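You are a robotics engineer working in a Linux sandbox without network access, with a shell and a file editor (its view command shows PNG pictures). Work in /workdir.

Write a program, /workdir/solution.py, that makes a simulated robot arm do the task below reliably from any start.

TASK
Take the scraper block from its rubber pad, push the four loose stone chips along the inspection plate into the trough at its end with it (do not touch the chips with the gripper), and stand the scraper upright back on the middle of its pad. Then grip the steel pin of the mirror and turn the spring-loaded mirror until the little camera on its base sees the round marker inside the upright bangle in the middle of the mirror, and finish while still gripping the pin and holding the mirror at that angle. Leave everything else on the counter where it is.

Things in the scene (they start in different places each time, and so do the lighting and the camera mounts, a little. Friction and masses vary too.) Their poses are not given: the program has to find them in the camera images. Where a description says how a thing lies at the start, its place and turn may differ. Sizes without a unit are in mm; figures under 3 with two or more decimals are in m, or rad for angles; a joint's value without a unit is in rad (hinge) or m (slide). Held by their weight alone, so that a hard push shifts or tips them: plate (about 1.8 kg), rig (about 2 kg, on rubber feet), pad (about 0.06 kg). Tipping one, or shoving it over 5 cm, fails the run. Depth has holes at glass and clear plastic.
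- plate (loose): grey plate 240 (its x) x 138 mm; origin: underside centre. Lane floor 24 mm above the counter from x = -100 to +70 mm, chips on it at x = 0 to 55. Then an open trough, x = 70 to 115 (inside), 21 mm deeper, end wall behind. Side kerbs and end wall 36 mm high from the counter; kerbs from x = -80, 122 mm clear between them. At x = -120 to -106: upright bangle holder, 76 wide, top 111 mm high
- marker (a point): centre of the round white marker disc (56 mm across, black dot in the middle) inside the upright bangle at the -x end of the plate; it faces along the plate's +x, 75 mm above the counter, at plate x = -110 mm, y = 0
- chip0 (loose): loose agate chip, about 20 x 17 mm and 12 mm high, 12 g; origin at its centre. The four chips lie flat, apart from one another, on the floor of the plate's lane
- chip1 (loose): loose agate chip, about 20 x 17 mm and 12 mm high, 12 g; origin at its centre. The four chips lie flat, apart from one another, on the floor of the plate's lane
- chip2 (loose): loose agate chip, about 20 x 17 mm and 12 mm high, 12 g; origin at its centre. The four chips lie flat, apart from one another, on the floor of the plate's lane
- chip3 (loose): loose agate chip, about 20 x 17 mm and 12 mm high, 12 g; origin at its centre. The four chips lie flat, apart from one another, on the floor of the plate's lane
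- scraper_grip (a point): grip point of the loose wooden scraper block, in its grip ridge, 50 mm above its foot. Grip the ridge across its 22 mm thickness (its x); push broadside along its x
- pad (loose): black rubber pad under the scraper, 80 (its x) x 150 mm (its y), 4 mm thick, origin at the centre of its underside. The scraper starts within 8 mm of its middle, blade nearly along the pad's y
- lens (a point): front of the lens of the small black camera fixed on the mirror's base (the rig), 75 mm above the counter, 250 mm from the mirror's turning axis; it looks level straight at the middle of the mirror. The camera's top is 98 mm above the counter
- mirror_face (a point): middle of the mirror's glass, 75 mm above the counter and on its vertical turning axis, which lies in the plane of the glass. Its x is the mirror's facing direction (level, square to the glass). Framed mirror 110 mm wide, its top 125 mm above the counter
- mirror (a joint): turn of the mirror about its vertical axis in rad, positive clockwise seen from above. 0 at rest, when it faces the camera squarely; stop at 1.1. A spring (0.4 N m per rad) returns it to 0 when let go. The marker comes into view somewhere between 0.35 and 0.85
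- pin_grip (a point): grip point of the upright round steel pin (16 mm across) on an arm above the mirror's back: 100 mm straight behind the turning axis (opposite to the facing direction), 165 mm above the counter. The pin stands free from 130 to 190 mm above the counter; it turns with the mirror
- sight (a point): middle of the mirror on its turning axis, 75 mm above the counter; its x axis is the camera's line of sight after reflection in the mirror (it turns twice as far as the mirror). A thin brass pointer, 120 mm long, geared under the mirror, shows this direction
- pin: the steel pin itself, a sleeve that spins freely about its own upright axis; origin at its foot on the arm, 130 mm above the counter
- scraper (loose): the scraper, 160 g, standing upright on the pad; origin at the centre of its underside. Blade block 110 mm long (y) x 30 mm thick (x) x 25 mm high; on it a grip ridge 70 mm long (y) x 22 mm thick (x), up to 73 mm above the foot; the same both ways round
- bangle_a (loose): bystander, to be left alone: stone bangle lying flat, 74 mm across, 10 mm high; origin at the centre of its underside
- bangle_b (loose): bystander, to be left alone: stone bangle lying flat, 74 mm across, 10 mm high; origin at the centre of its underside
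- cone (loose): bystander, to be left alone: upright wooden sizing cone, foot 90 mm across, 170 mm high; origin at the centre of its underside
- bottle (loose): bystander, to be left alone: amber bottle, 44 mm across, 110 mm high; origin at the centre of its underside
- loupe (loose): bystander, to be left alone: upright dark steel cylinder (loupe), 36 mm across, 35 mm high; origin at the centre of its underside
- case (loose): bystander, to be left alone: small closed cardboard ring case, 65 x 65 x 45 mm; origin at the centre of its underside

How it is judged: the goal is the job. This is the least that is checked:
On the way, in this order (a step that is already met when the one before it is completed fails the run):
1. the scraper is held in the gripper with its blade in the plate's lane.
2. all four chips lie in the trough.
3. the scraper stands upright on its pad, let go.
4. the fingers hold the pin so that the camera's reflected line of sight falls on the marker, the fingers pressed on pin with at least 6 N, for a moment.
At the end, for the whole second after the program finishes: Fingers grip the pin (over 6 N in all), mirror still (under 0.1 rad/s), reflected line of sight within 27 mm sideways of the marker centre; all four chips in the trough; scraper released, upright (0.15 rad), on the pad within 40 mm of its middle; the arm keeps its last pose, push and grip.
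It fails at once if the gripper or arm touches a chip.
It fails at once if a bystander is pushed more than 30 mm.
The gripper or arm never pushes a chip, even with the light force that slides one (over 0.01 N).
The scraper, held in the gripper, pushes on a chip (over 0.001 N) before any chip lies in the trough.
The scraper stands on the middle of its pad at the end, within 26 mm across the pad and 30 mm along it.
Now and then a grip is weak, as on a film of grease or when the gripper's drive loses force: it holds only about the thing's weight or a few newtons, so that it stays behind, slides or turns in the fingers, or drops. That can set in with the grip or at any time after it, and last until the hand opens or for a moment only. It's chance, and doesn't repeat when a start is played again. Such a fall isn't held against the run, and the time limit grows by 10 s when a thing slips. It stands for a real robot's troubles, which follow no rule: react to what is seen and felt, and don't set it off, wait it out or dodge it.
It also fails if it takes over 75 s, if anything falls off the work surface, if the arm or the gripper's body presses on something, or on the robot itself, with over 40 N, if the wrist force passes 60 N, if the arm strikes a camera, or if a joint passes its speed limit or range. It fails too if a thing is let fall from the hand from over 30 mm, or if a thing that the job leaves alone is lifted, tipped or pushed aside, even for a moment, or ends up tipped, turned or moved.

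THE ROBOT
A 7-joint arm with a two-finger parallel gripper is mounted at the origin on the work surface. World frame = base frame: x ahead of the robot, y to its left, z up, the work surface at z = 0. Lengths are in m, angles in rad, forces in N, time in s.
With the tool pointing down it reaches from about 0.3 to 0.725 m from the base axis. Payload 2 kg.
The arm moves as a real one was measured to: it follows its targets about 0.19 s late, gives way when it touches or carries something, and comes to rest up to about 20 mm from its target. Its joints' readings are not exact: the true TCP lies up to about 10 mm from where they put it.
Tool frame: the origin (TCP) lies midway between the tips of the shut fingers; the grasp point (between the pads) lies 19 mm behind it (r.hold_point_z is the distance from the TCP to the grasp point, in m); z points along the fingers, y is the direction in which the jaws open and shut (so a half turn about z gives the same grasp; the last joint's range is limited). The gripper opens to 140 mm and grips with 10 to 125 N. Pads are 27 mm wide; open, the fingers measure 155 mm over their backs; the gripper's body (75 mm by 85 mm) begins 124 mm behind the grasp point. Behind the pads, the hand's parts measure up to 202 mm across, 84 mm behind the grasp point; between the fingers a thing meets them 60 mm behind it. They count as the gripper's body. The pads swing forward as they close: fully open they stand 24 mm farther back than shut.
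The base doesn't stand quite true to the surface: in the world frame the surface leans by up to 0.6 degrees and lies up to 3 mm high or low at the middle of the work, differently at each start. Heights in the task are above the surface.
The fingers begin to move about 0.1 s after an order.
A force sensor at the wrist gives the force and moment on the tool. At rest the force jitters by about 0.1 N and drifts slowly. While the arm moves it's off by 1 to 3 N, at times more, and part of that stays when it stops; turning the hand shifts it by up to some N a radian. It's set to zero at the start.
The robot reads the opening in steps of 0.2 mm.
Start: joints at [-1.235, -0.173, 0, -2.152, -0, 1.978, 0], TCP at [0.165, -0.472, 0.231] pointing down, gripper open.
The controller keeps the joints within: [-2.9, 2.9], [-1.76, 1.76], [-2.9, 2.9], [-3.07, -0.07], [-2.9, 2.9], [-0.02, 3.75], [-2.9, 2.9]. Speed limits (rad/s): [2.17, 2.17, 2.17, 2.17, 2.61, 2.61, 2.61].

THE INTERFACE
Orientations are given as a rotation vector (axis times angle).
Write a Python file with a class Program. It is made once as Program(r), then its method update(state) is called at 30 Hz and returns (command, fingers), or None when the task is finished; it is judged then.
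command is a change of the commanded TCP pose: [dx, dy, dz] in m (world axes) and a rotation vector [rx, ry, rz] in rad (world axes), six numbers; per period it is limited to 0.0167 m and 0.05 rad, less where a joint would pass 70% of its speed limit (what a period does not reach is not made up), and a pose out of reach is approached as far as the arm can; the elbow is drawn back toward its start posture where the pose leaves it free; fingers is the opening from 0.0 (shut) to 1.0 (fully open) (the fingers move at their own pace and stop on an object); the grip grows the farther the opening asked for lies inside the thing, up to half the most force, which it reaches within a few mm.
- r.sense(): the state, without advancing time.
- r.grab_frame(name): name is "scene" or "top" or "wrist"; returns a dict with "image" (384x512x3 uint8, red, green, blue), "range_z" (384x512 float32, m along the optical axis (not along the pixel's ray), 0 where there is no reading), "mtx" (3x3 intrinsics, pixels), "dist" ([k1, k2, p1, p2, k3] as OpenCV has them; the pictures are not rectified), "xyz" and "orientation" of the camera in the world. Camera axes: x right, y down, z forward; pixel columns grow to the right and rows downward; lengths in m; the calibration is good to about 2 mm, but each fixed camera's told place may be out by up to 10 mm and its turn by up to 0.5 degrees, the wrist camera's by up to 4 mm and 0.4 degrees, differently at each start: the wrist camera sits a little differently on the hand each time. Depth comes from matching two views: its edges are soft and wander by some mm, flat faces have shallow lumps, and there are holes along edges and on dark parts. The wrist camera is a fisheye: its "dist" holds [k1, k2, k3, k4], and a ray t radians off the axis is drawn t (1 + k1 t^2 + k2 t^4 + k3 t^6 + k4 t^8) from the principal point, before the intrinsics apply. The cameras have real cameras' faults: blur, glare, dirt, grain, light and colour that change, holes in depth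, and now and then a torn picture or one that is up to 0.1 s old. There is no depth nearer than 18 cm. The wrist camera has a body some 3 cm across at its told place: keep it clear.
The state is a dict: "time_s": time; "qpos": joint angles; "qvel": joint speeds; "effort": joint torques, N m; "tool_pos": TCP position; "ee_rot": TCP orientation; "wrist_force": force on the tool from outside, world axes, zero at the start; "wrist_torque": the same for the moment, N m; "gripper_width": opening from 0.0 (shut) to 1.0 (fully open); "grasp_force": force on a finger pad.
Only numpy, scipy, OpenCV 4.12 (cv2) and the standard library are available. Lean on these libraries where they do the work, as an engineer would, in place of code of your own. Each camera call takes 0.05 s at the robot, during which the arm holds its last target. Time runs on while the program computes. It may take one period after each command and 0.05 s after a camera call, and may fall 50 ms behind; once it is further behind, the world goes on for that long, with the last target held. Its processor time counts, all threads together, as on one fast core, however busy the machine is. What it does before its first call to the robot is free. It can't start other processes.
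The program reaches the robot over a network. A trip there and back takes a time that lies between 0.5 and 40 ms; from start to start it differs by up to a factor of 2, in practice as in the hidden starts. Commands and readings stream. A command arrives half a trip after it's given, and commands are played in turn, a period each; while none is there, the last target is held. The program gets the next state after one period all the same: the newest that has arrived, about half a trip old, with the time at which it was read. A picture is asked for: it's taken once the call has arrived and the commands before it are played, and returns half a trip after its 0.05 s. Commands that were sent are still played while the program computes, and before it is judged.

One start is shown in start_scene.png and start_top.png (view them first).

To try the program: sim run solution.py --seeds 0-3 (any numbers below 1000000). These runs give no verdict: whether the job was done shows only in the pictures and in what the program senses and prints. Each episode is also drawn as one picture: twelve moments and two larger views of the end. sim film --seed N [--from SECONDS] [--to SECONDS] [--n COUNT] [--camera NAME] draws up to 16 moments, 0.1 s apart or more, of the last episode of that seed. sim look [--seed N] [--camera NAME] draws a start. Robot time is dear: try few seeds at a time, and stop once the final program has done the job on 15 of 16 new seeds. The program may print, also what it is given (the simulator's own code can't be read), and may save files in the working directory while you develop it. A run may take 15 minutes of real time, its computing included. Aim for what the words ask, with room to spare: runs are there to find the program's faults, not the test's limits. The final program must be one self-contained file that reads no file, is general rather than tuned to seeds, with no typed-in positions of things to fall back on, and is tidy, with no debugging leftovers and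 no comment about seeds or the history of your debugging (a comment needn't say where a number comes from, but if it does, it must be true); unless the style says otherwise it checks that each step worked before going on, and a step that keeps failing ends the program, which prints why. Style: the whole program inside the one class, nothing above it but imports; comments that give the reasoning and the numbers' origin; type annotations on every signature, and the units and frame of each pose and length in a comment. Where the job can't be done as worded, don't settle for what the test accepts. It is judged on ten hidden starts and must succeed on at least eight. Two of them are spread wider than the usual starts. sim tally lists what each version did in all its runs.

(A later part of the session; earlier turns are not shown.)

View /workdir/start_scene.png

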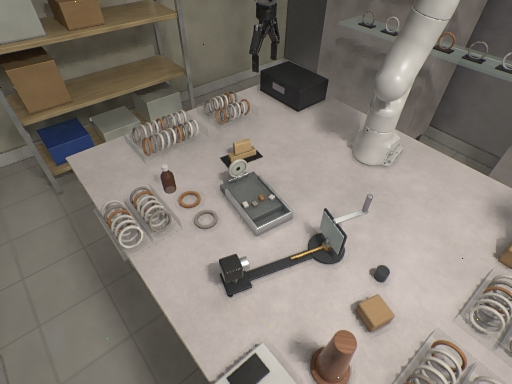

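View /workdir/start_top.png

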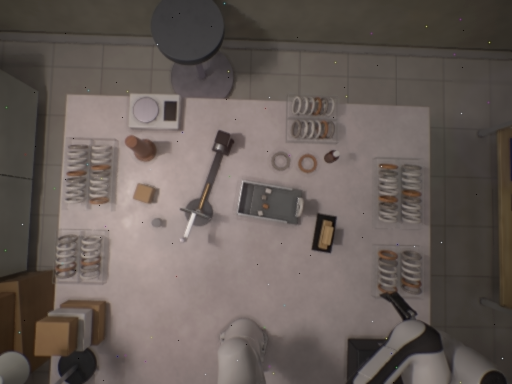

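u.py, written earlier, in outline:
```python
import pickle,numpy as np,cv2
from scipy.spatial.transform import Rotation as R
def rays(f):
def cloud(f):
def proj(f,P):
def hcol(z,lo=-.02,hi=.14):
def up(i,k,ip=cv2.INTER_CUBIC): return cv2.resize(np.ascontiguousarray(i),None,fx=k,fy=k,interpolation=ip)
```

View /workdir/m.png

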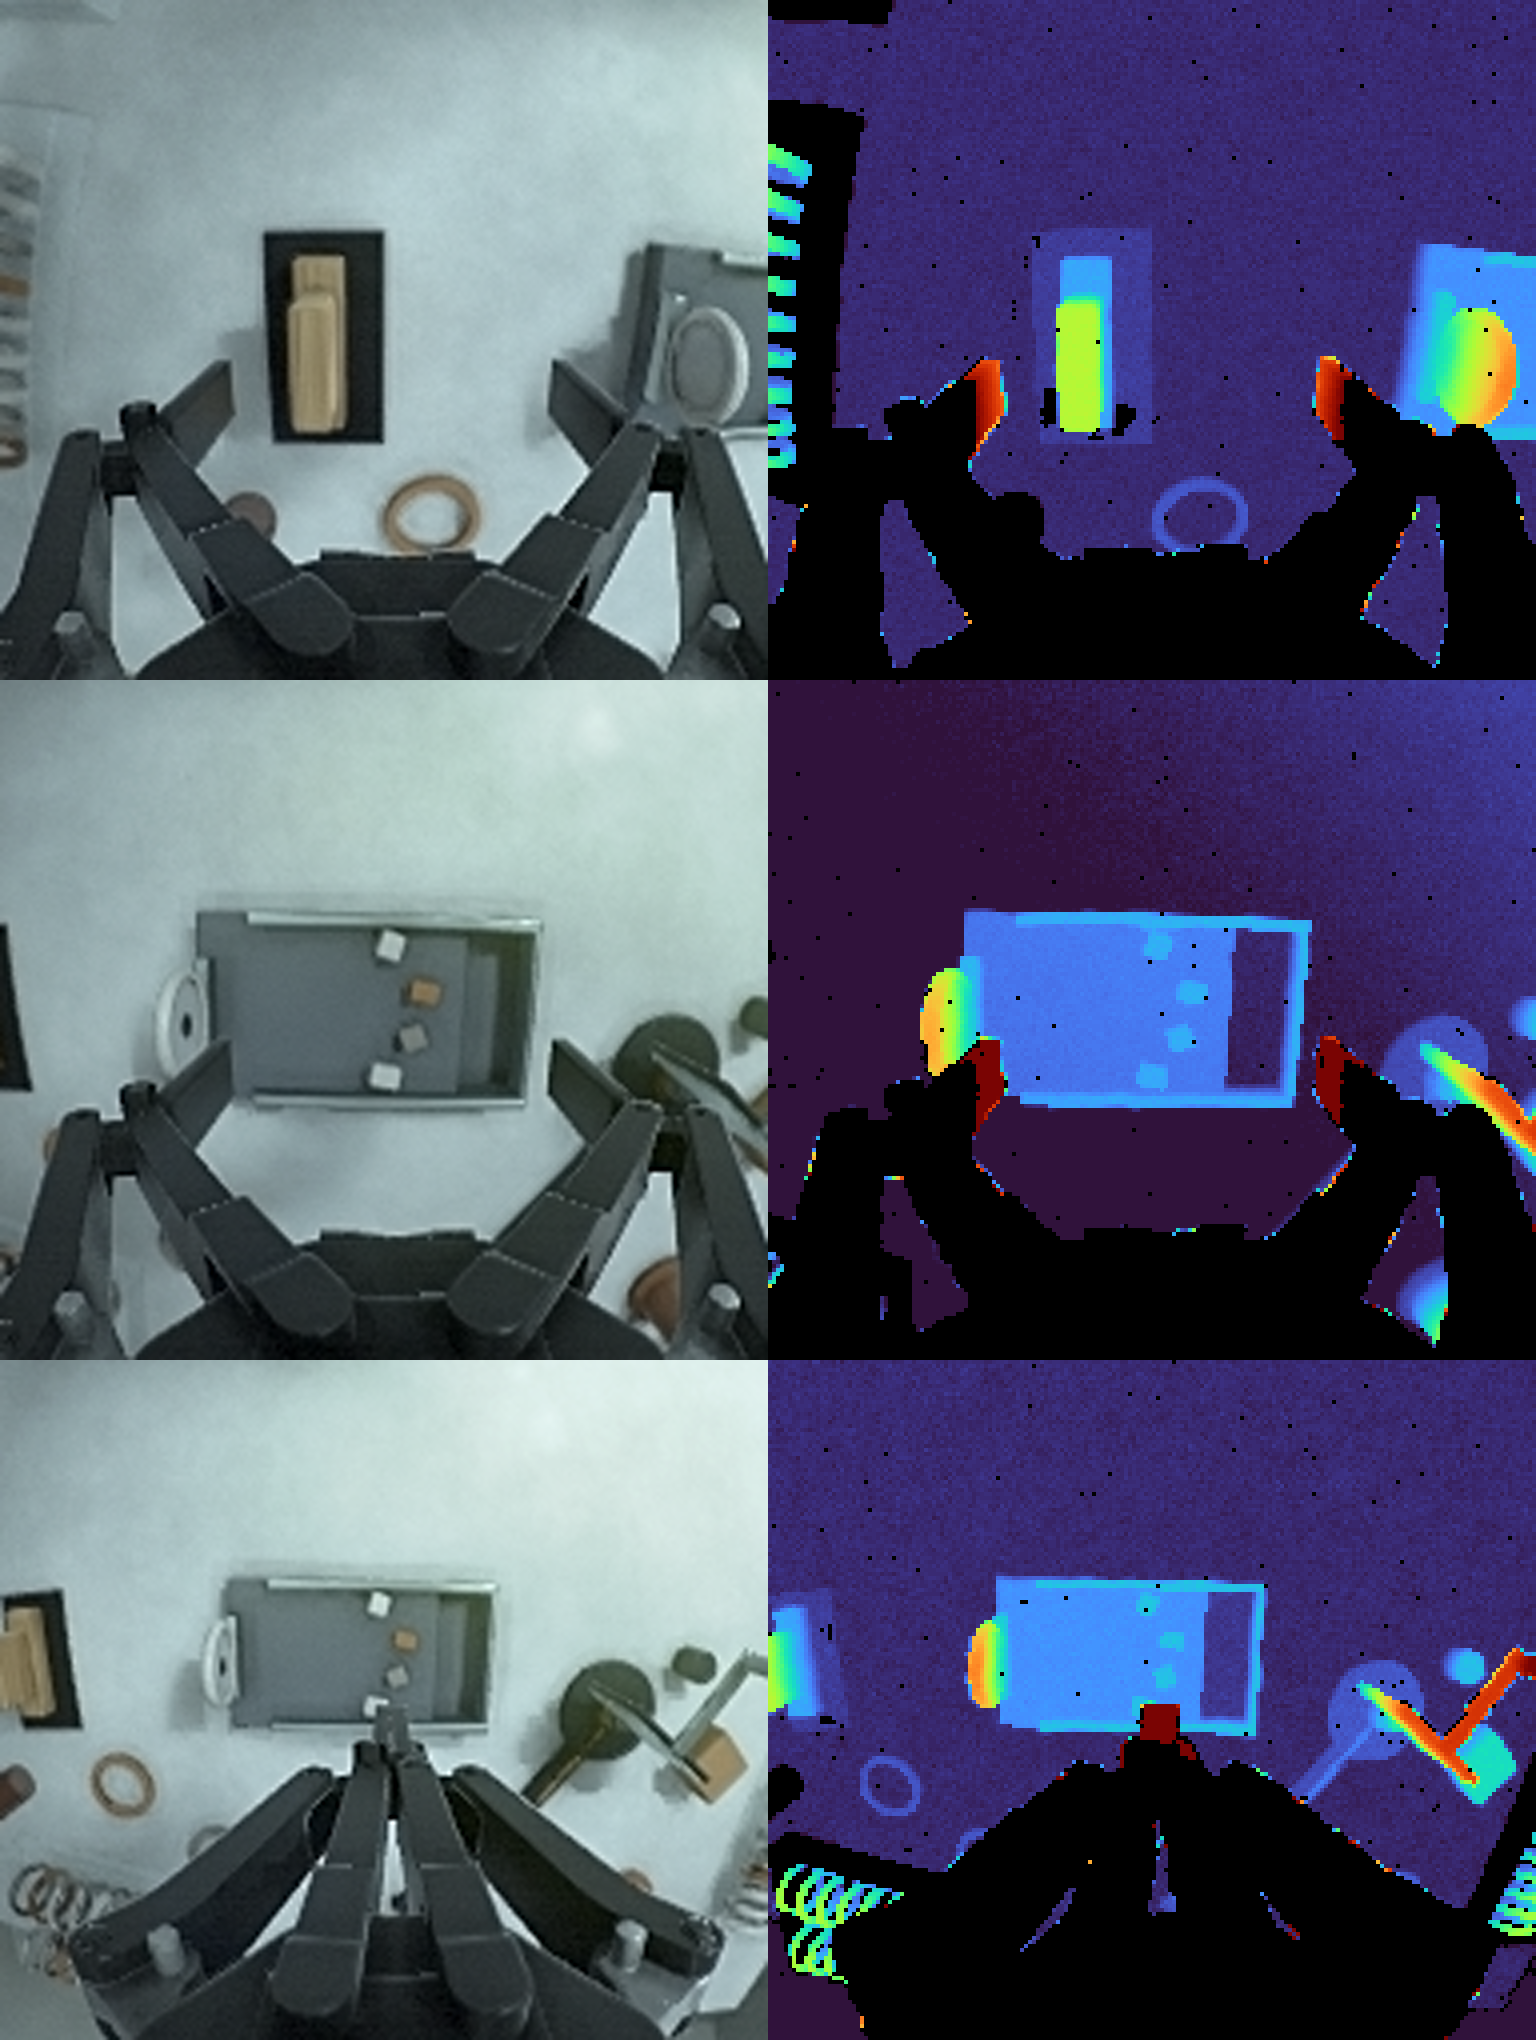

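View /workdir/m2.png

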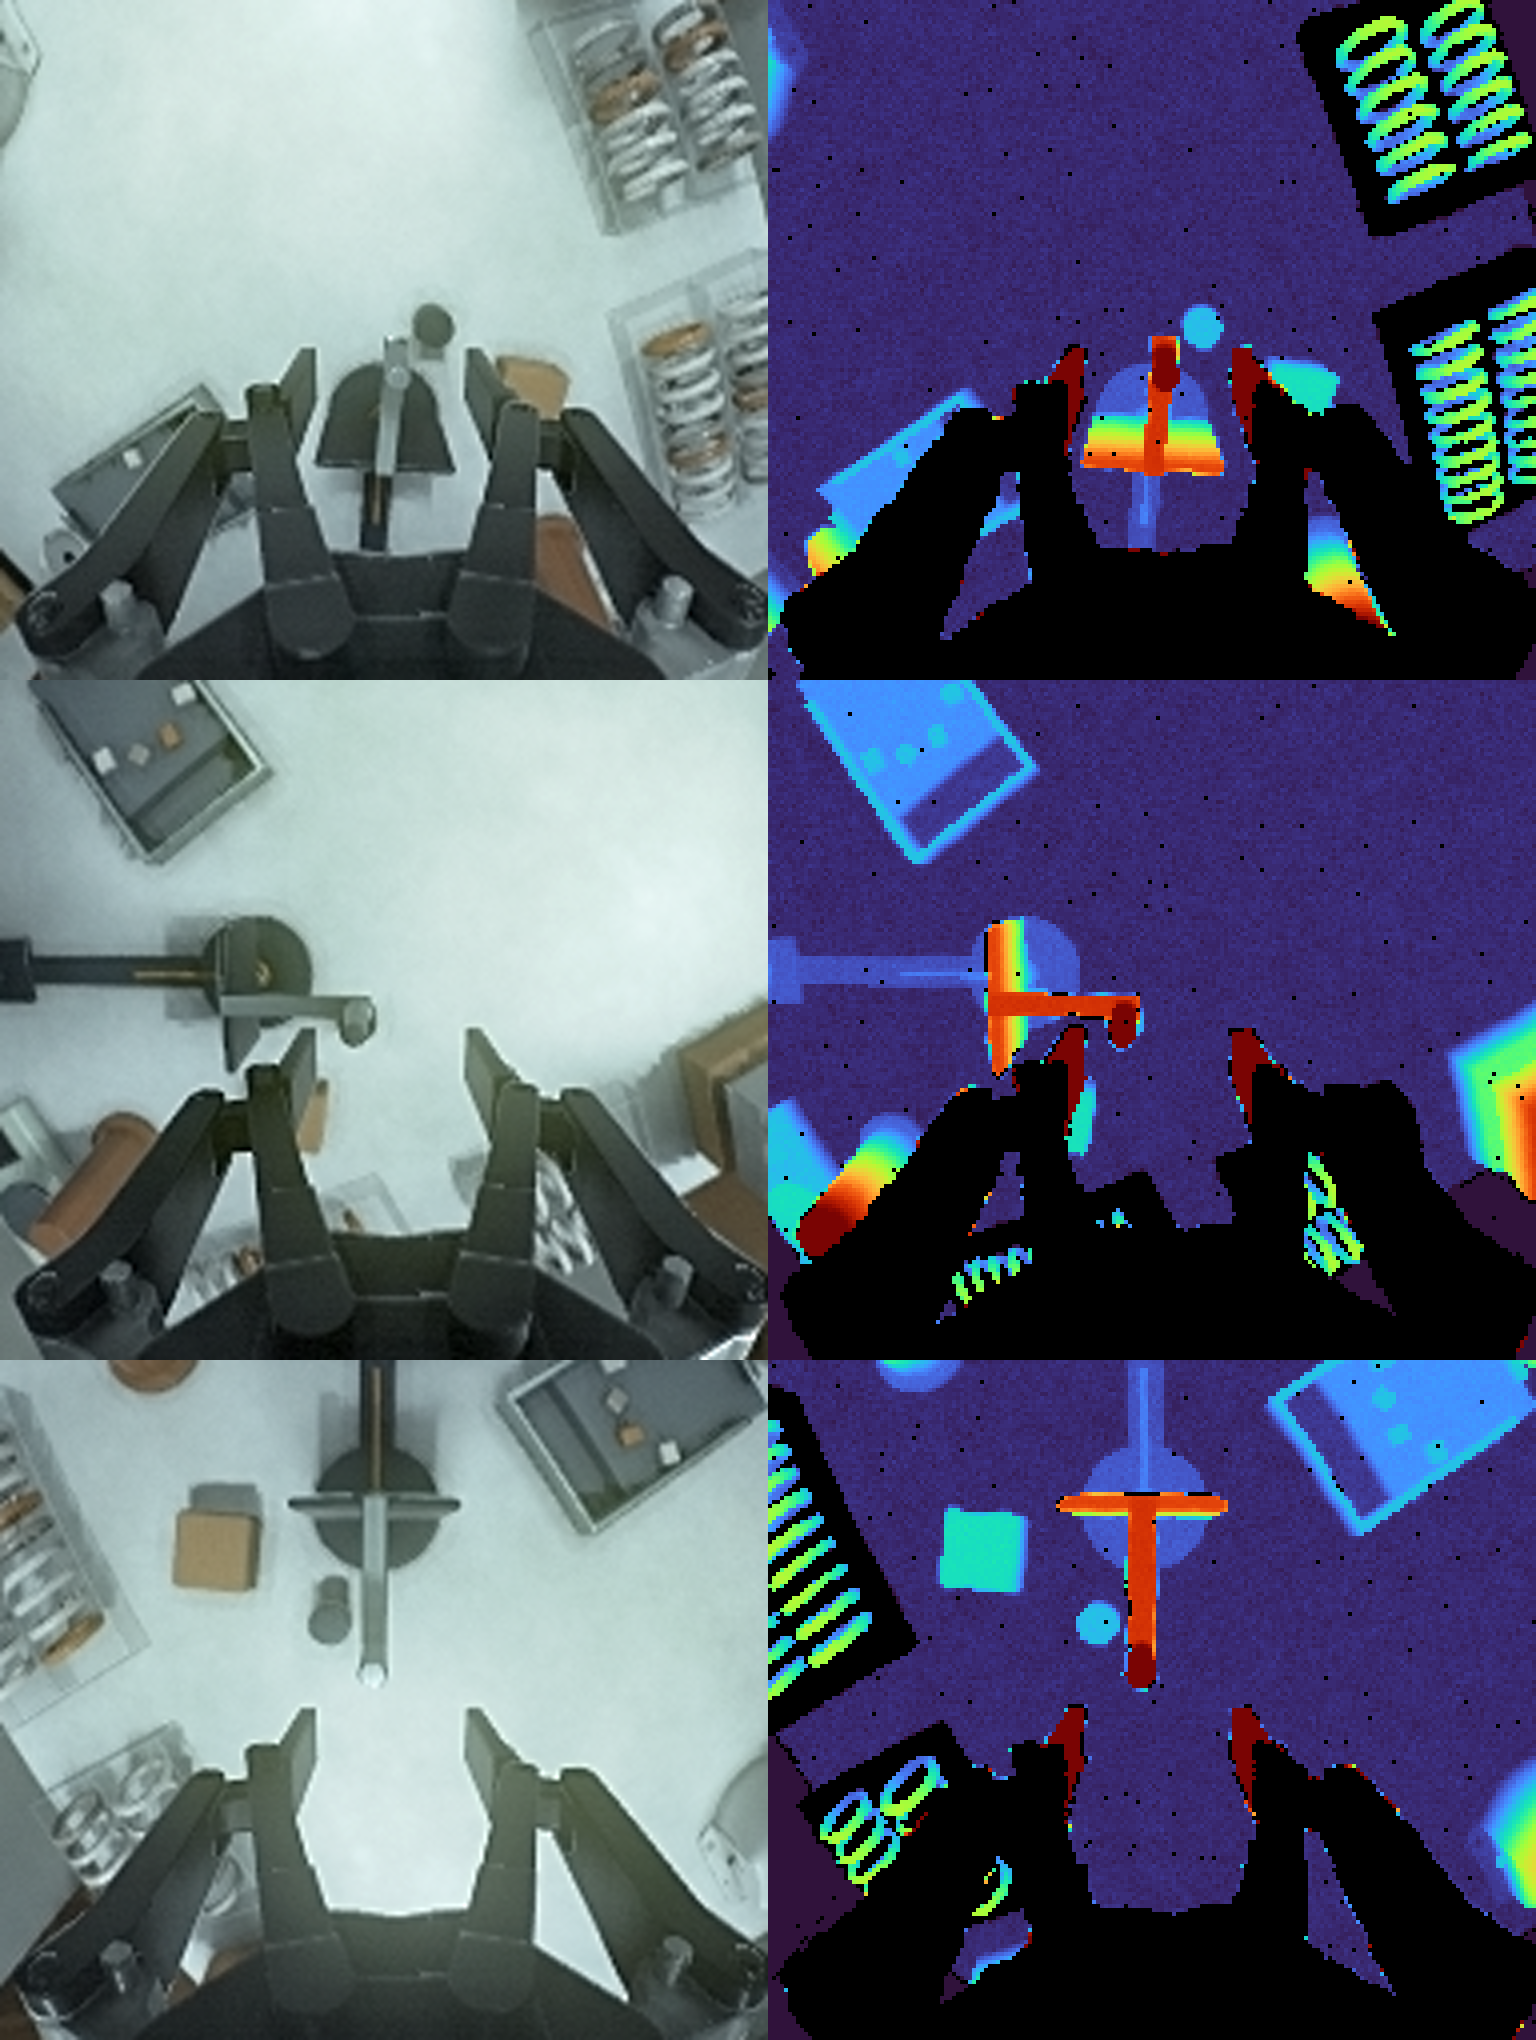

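```bash
cd /workdir; cat > g.py <<'E'
from u import *
log,fr=pickle.load(open('data/p1.pkl','rb'))
def lev(f,t):
  P=cloud(f);c,s=plane(np.where(P[...,2:]<.018,P,np.nan),(t[0]-.25,t[0]+.25,t[1]-.25,t[1]+.25))
  n=np.r_[-c[:2],1];Rl=R.align_vectors([[0,0,1]],[n])[0].as_matrix()
  return (P-[t[0],t[1],c[2]])@Rl.T+[t[0],t[1],0]
def draw(P,ax,x0,x1,y0,y1,lo,hi,k=3000,c=2):
  im=np.zeros((int((y1-y0)*k),int((x1-x0)*k),3),np.uint8)
  for g in np.arange(-.3,.4,.01):
    col=(110,)*3 if round(g*100)%5==0 else (45,)*3
    cv2.line(im,(int((g-x0)*k),0),(int((g-x0)*k),9999),col);cv2.line(im,(0,int((y1-g)*k)),(9999,int((y1-g)*k)),col)
  P=P[np.argsort(P[:,2])];C=hcol(P[:,c][None],lo,hi)[0]
  for p,cc in zip(P,C): cv2.circle(im,(int((p[ax[0]]-x0)*k),int((y1-p[ax[1]])*k)),2,cc.tolist(),-1)
  return im
st,w,s=fr[7];P=np.vstack([lev(f,st['tool_pos']).reshape(-1,3) for f in w]);P=P[np.isfinite(P[:,2])]
m=P[(P[:,2]>.118)&(P[:,2]<.135)&(np.hypot(*(P[:,:2]-[.47,.27]).T)<.12)]
c=P[(P[:,2]>.094)&(P[:,2]<.103)&(np.hypot(*(P[:,:2]-[.73,.15]).T)<.08)].mean(0)
yaw=np.arctan2(*(c-m.mean(0))[1::-1]);Rz=R.from_euler('z',yaw).as_matrix();m2=m@Rz
o=np.r_[np.percentile(m2[:,0],97),np.median(m2[:,1]),0];print(Rz@o,yaw);Q=P@Rz-o
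Q=Q[(abs(Q[:,1])<.07)&(Q[:,0]>-.15)&(Q[:,0]<.35)]
ims=[draw(Q,(0,1),-.15,.35,-.07,.07,0,.14),draw(Q[Q[:,2]<.035],(0,1),-.15,.35,-.07,.07,0,.03),draw(Q,(0,2),-.15,.35,-.01,.2,-.07,.07,c=1)]
P=lev(s,[.5,.1]).reshape(-1,3);P=P[np.isfinite(P[:,2])];Q=P@Rz-o;Q=Q[(abs(Q[:,1])<.07)&(Q[:,0]>-.15)&(Q[:,0]<.35)]
ims.append(draw(Q,(0,2),-.15,.35,-.01,.2,-.07,.07,c=1))
cv2.imwrite('m.png',np.vstack(ims))
ims=[]
for i in (4,3,5):
  st,w,s=fr[i];P=cloud(w[0]).reshape(-1,3);P=P[np.isfinite(P[:,2])];T=R.from_rotvec(st['ee_rot']).inv().apply(P-st['tool_pos']);T=T[(abs(T[:,:2])<.06).all(1)&(T[:,2]<.02)]
  ims.append(np.hstack([draw(T,(1,0),-.05,.05,-.03,.03,-.06,.02,7000),draw(T,(2,0),-.08,.02,-.03,.03,-.06,.02,7000)]))
cv2.imwrite('m2.png',np.vstack(ims))
np.set_printoptions(linewidth=250)
print((fr[4][1][0]['range_z'][193:208,248:267]*1000).astype(int))
print((lev(fr[7][1][0],fr[7][0]['tool_pos'])[140:160,244:264,2]*1000).round())
print((lev(fr[1][1][0],fr[1][0]['tool_pos'])[171:190,228:250,2]*1000).round())
E
python3 g.py
```

View /workdir/m.png

View /workdir/m2.png

```text
[0.4966 0.2758 0.    ] -0.4709331444499717
[[449 449 449 449 449 450 450 450 452 449 450 450 451 451 450 451 451 453 451]
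 [450 450 450 441 440 441 446 450 450 450 452 451 452 451 451 452 452 452 453]
 [450 452 452 440 439 439 433 421 432 449 451 452 452 452 452 454 452 454 452]
 [452 452 453 439 441 382 227 227 228 228 231 235 235 236 335 453 453 453 454]
 [454 454 450 442 442   0 219 221 220 221 221 222 221 222 303 455 455 455 454]
 [453 454 452 442 443   0 214 213 214 215 215 216 215 216 298 456 454 456 454]
 [453 455 454 454 449   0 207 208 209 209 209 210 210 210   0 457 457 456 456]
 [450 451 450 452   0 205 203 204 203 204 205 205 204 205   0 454 454 455 454]
 [447 444 445 443 443   0 198 198 198 199 199 200 199 198   0 446 445 447 444]
 [444 444 444 447 449 207 192 192 193 194 194 194 194 194 203 447 447 450 451]
 [481 481 484 485 485 210 188 187 187 190 189 188 188 189   0 485 486 485 486]
 [483 485 437   0   0 200 182 183 184 184 185 184 184 184   0   0   0 487 487]
 [484 208   0   0   0   0   0   0   0   0 180 180 180   0 184 198   0   0 486]
 [200   0   0   0   0   0   0   0   0   0   0   0   0   0   0 193 193 194   0]
 [185   0   0   0   0   0   0   0   0   0   0   0   0   0   0 189 190 189   0]]
[[ 10.  10.  11.  10.   9.  10.  11.  10.  11.  20.  19.  11.  11.  10.  11.  11.  10.  12.  10.  10.]
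 [ 11.  10.  11.   9.  11.  10.   9.  11.  12.  19.  19.  11.  10.  10.  11.  12.  12.   9.  10.  10.]
 [ 12.  10.  11.  10.   9.   8.  10.  12.  17.  21.  21.  19.  13.  12.  10.  10.  11.  10.  11.  14.]
 [102. 106. 106. 105. 105.  nan  nan  nan  nan  nan  nan  nan  nan  nan 109. 111. 113. 115. 117. 120.]
 [125. 124. 125. 123. 124. 125. 125. 129. 128. 128. 128. 126. 127. 125. 125. 125. 124. 124. 124. 124.]
 [125. 125. 124. 125. 126. 124. 128. 129. 131. 131. 131. 131. 130. 128. 126. 126. 126. 126. 124. 125.]
 [125. 124. 125. 126. 124. 125. 128. 131. 130. 131. 132. 129. 131. 127. 125. 125. 124. 124. 126. 126.]
 [119. 117. 116. 115. 114. 112. 126. 130. 131. 131. 131. 130. 130. 119. 116. 116. 117. 117. 117. 118.]
 [ 84.  85.  82.  79.  76.  70. 116. 130. 131. 130. 131. 130. 128.  86.  84.  82.  83.  81.  81.  82.]
 [ 18.  18.  15.   9.  11.  13. 116. 130. 131. 131. 130. 130. 120.  28.  21.  20.  17.  10.  35.  36.]
 [ 10.   9.  11.  11.  10.  13. 122. 131. 130. 130. 131. 131.  nan  11.  11.  10.   9.  10.  12.   9.]
 [ 10.  12.   9.  11.  10.  10. 124. 130. 131. 130. 131. 132. 119.  11.  10.  11.  10.  10.  11.  10.]
 [ 11.  11.  12.   9.  10.  11. 127. 129. 130. 131. 130. 130. 122.  11.   9.  11.  11.   9.  10.  10.]
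 [ 10.  10.  12.  11.  10.  11. 129. 132. 131. 130. 130. 131. 128.  16.   9.  10.  10.   9.  11.  11.]
 [ 10.   9.  10.  11.  10.  11. 129. 131. 130. 131. 130. 131. 129.  24.   9.  10.  10.   9.  10.   9.]
 [  9.  11.  10.  12.  10.  10. 128. 131. 130. 132. 132. 130. 130.  22.  11.  11.   8.  12.  12.  11.]
 [ 12.  10.  11.  10.  10.  10. 126. 132. 130. 132. 131. 130. 127.  13.  10.  10.   9.  12.  10.  11.]
 [ nan  10.  11.  10.  10.  10. 127. 130. 130. 131. 132. 131. 125.  10.  10.  11.  11.  10.  11.  10.]
 [ 11.  10.  11.  11.  10.  10. 130. 131. 130. 130. 131. 131. 124.  11.  10.   9.  11.  10.  13.  13.]
 [  9.  10.   8.  10.  11.  27. 128. 130. 130. 131. 131. 130. 127.  10.  11.  11.  10.  11.  10.  10.]]
[[ 5.  3.  4.  4.  3.  4.  4.  5.  5.  4.  4.  4.  5.  4.  3.  6.  4.  4.  4.  4.  4.  4.]
 [ 2.  4.  3.  4.  4.  5.  4.  5.  3.  3.  5.  3.  3.  4.  4.  3.  4.  4.  3.  4.  2.  3.]
 [ 4.  4.  6.  3.  4.  3.  4.  4.  4.  5.  3.  6.  6.  6.  5.  5.  5.  5.  5.  4.  3.  4.]
 [ 4.  4.  4.  4.  4.  4. 17. 21. 20. 20. 21. 23. 23. 22. 23. 21. 21. 14.  4.  3.  4.  5.]
 [ 4.  4.  3.  4.  5. 23. 28. 30. 30. 28. 29. 30. 28. 27. 29. 28. 28. 25.  4.  3.  4.  4.]
 [ 4.  5.  4.  4.  4. 23. 30. 29. 29. 29. 29. 29. 29. 28. 29. 29. 29. 25.  3.  5.  4.  3.]
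 [ 3.  3.  4.  4.  5. 23. 28. 29. 29. 29. 29. 29. 28. 29. 29. 30. 29. 26.  5.  4.  6.  4.]
 [ 3.  5.  4.  4.  5. 23. 29. 29. 29. 28. 29. 30. 28. 29. 28. 29. 30. 25.  4.  5.  5.  5.]
 [ 5.  3.  3.  5.  4. 25. 28. 28. 29. 29. 29. 29. 30. 30. 30. 30. 29. 26.  4.  4.  4.  4.]
 [ 5.  6.  4.  4.  5. 26. 29. 28. 30. 28. 28. 28. 30. 28. 28. 29. 30. 28.  3.  3.  4.  4.]
 [ 4.  4.  5.  4.  4. 27. 30. 29. 28. 29. 28. 29. 28. 29. 29. 28. 28. 27.  4.  4.  4.  4.]
 [ 4.  4.  5.  3.  3. 27. 29. 29. 28. 29. 29. 29. 31. 27. 29. 29. 29. 27.  4.  5.  4.  4.]
 [ 5.  4.  3.  4.  4. 27. 29. 29. 35. 36. 36. 36. 38. 36. 33. 30. 30. 28.  4.  3.  4.  4.]
 [ 4.  4.  3.  3.  4. 28. 43. 49. 49. 49. 50. 51. 50. 49. 45. 36. 30. 27.  5.  5.  5.  2.]
 [ 3.  4.  5.  5.  4. 32. 60. 62. 60. 60. 63. 63. 63. 61. 57. 43. 29. 25.  3.  5.  5.  3.]
 [ 4.  5.  4.  4. 21. 68. 74. 72. 72. 71. 72. 73. 73. 70. 62. 45. 30. 23.  3.  4.  5.  4.]
 [ 3.  4.  4.  4. 71. 76. 77. 75. 76. 76. 76. 76. 77. 75. 68. 44. 29. 19.  4.  5.  3.  3.]
 [ 4.  4.  4.  4. 74. 77. 76. 75. 77. 77. 77. 77. 77. 76. 70. 42. 28. 18.  4.  4.  4.  4.]
 [ 4.  4.  4.  5. 75. 77. 77. 77. 77. 77. 77. 77. 77. 77. 71. 43. 29. 17.  3.  4.  4.  4.]]
```

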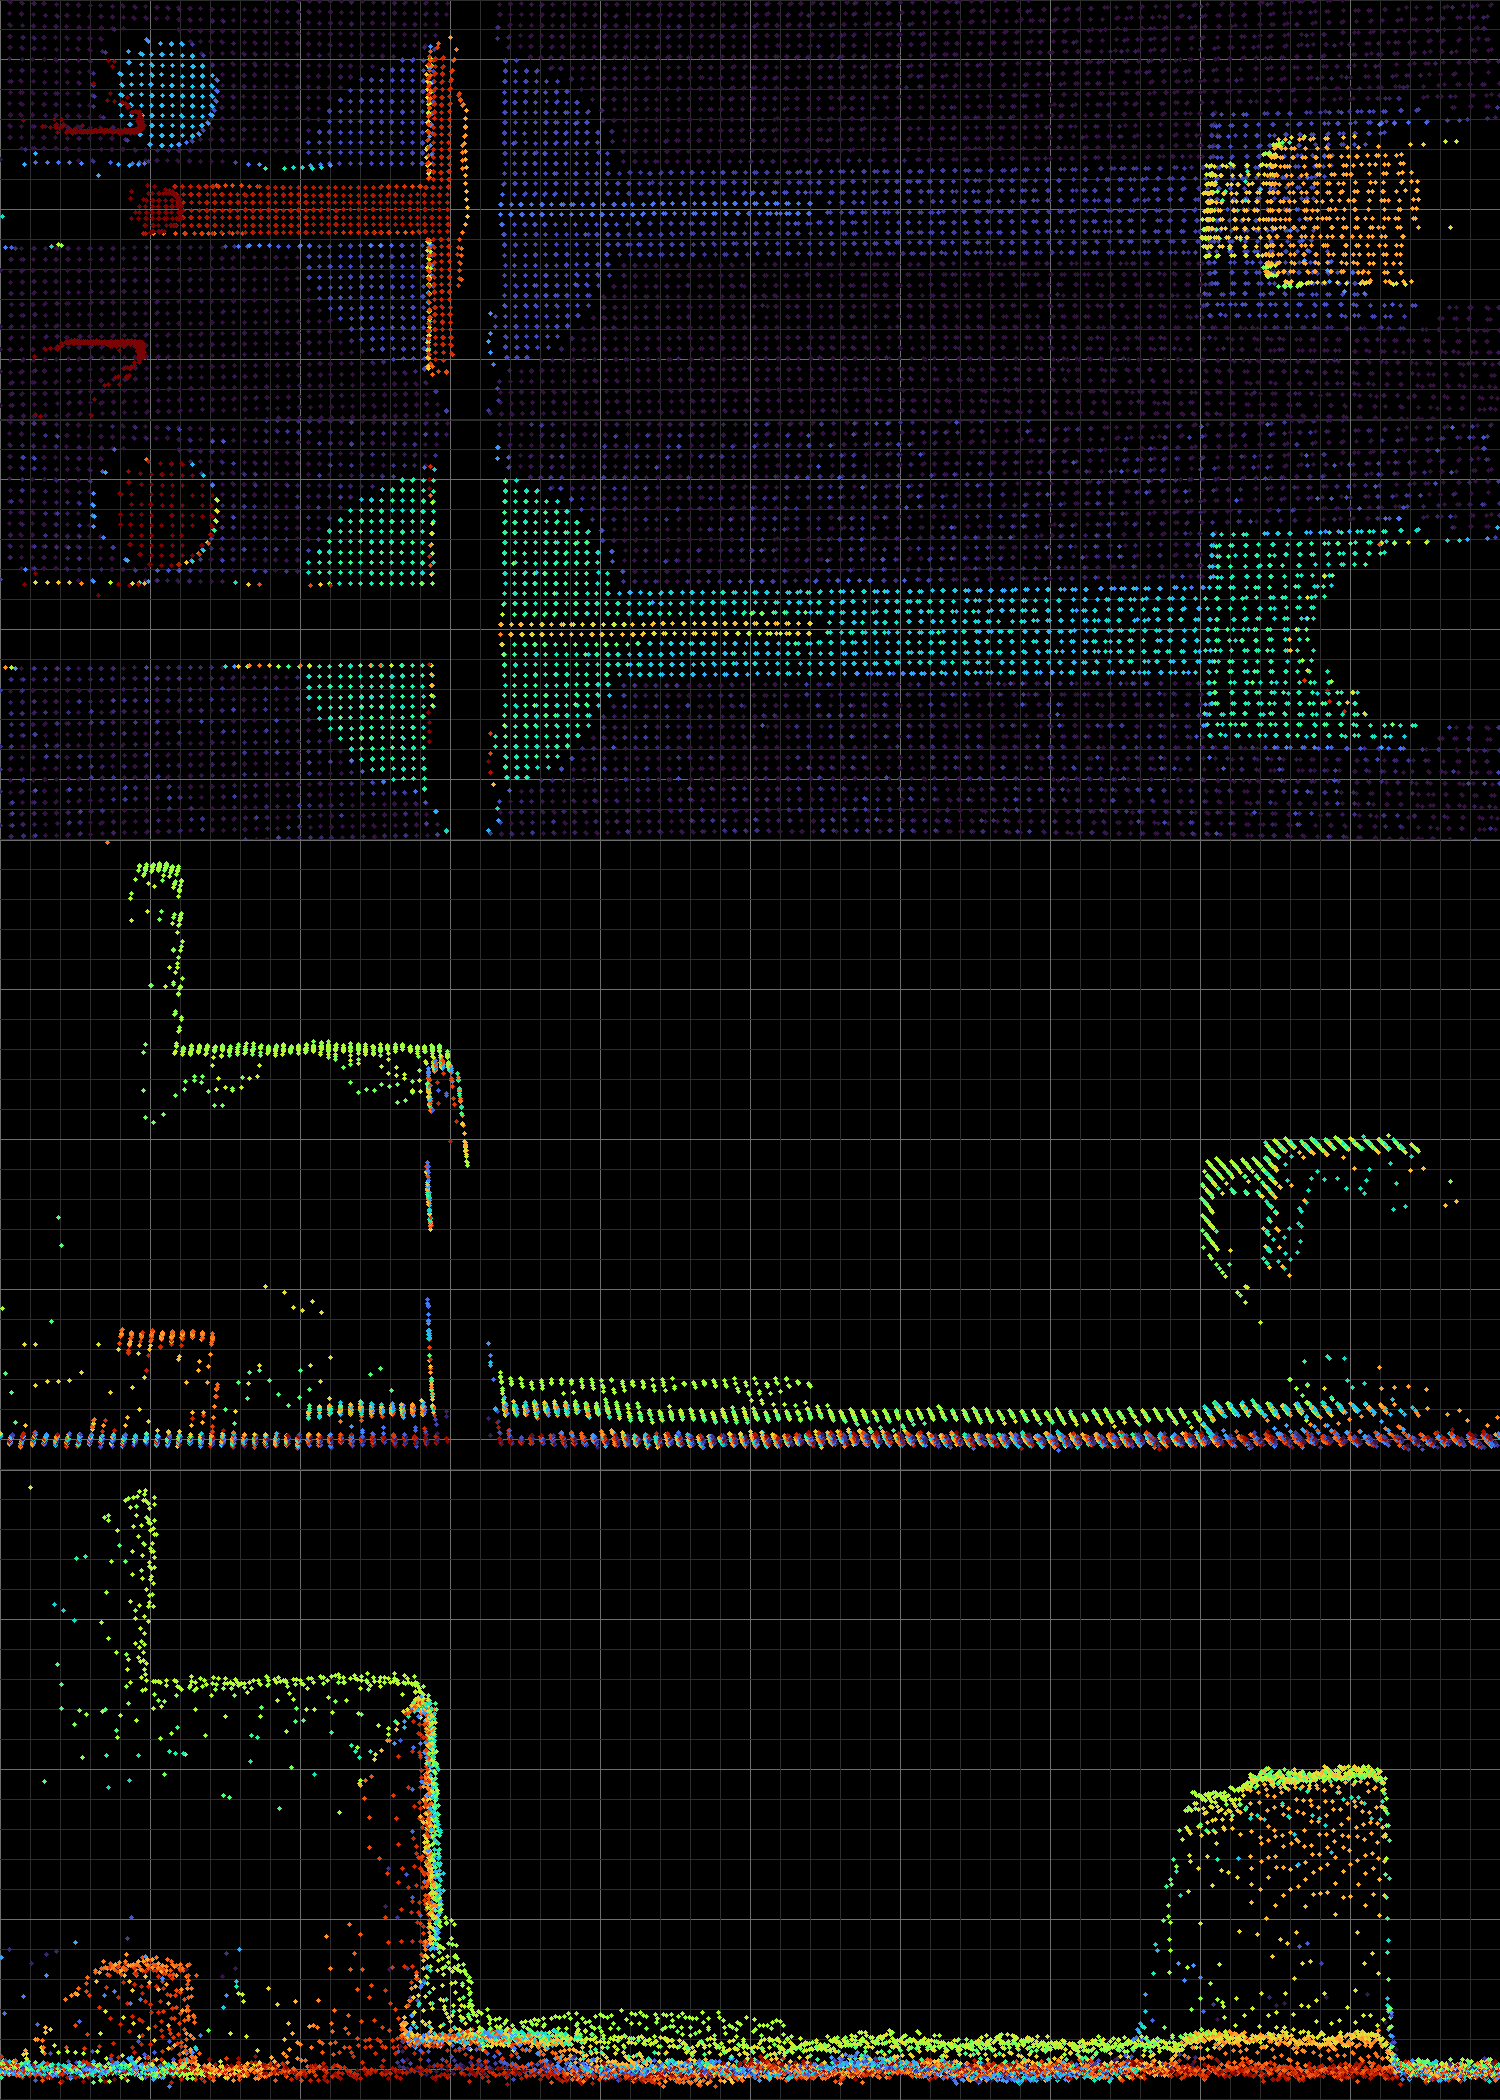

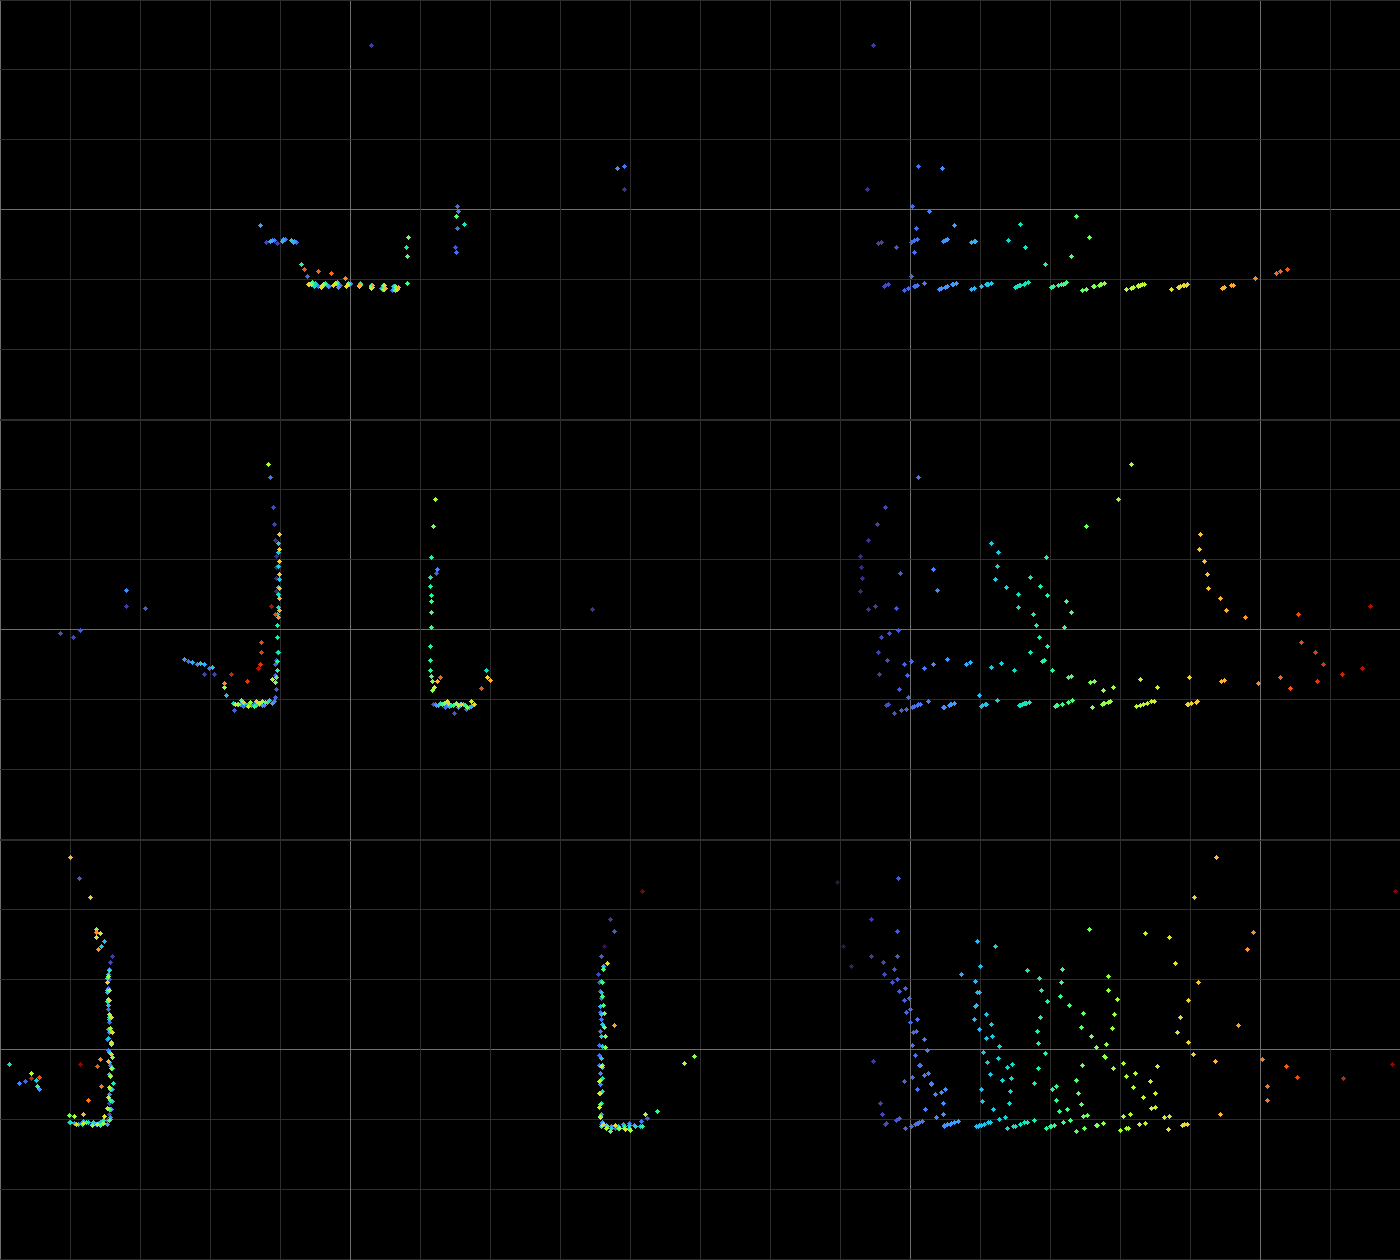

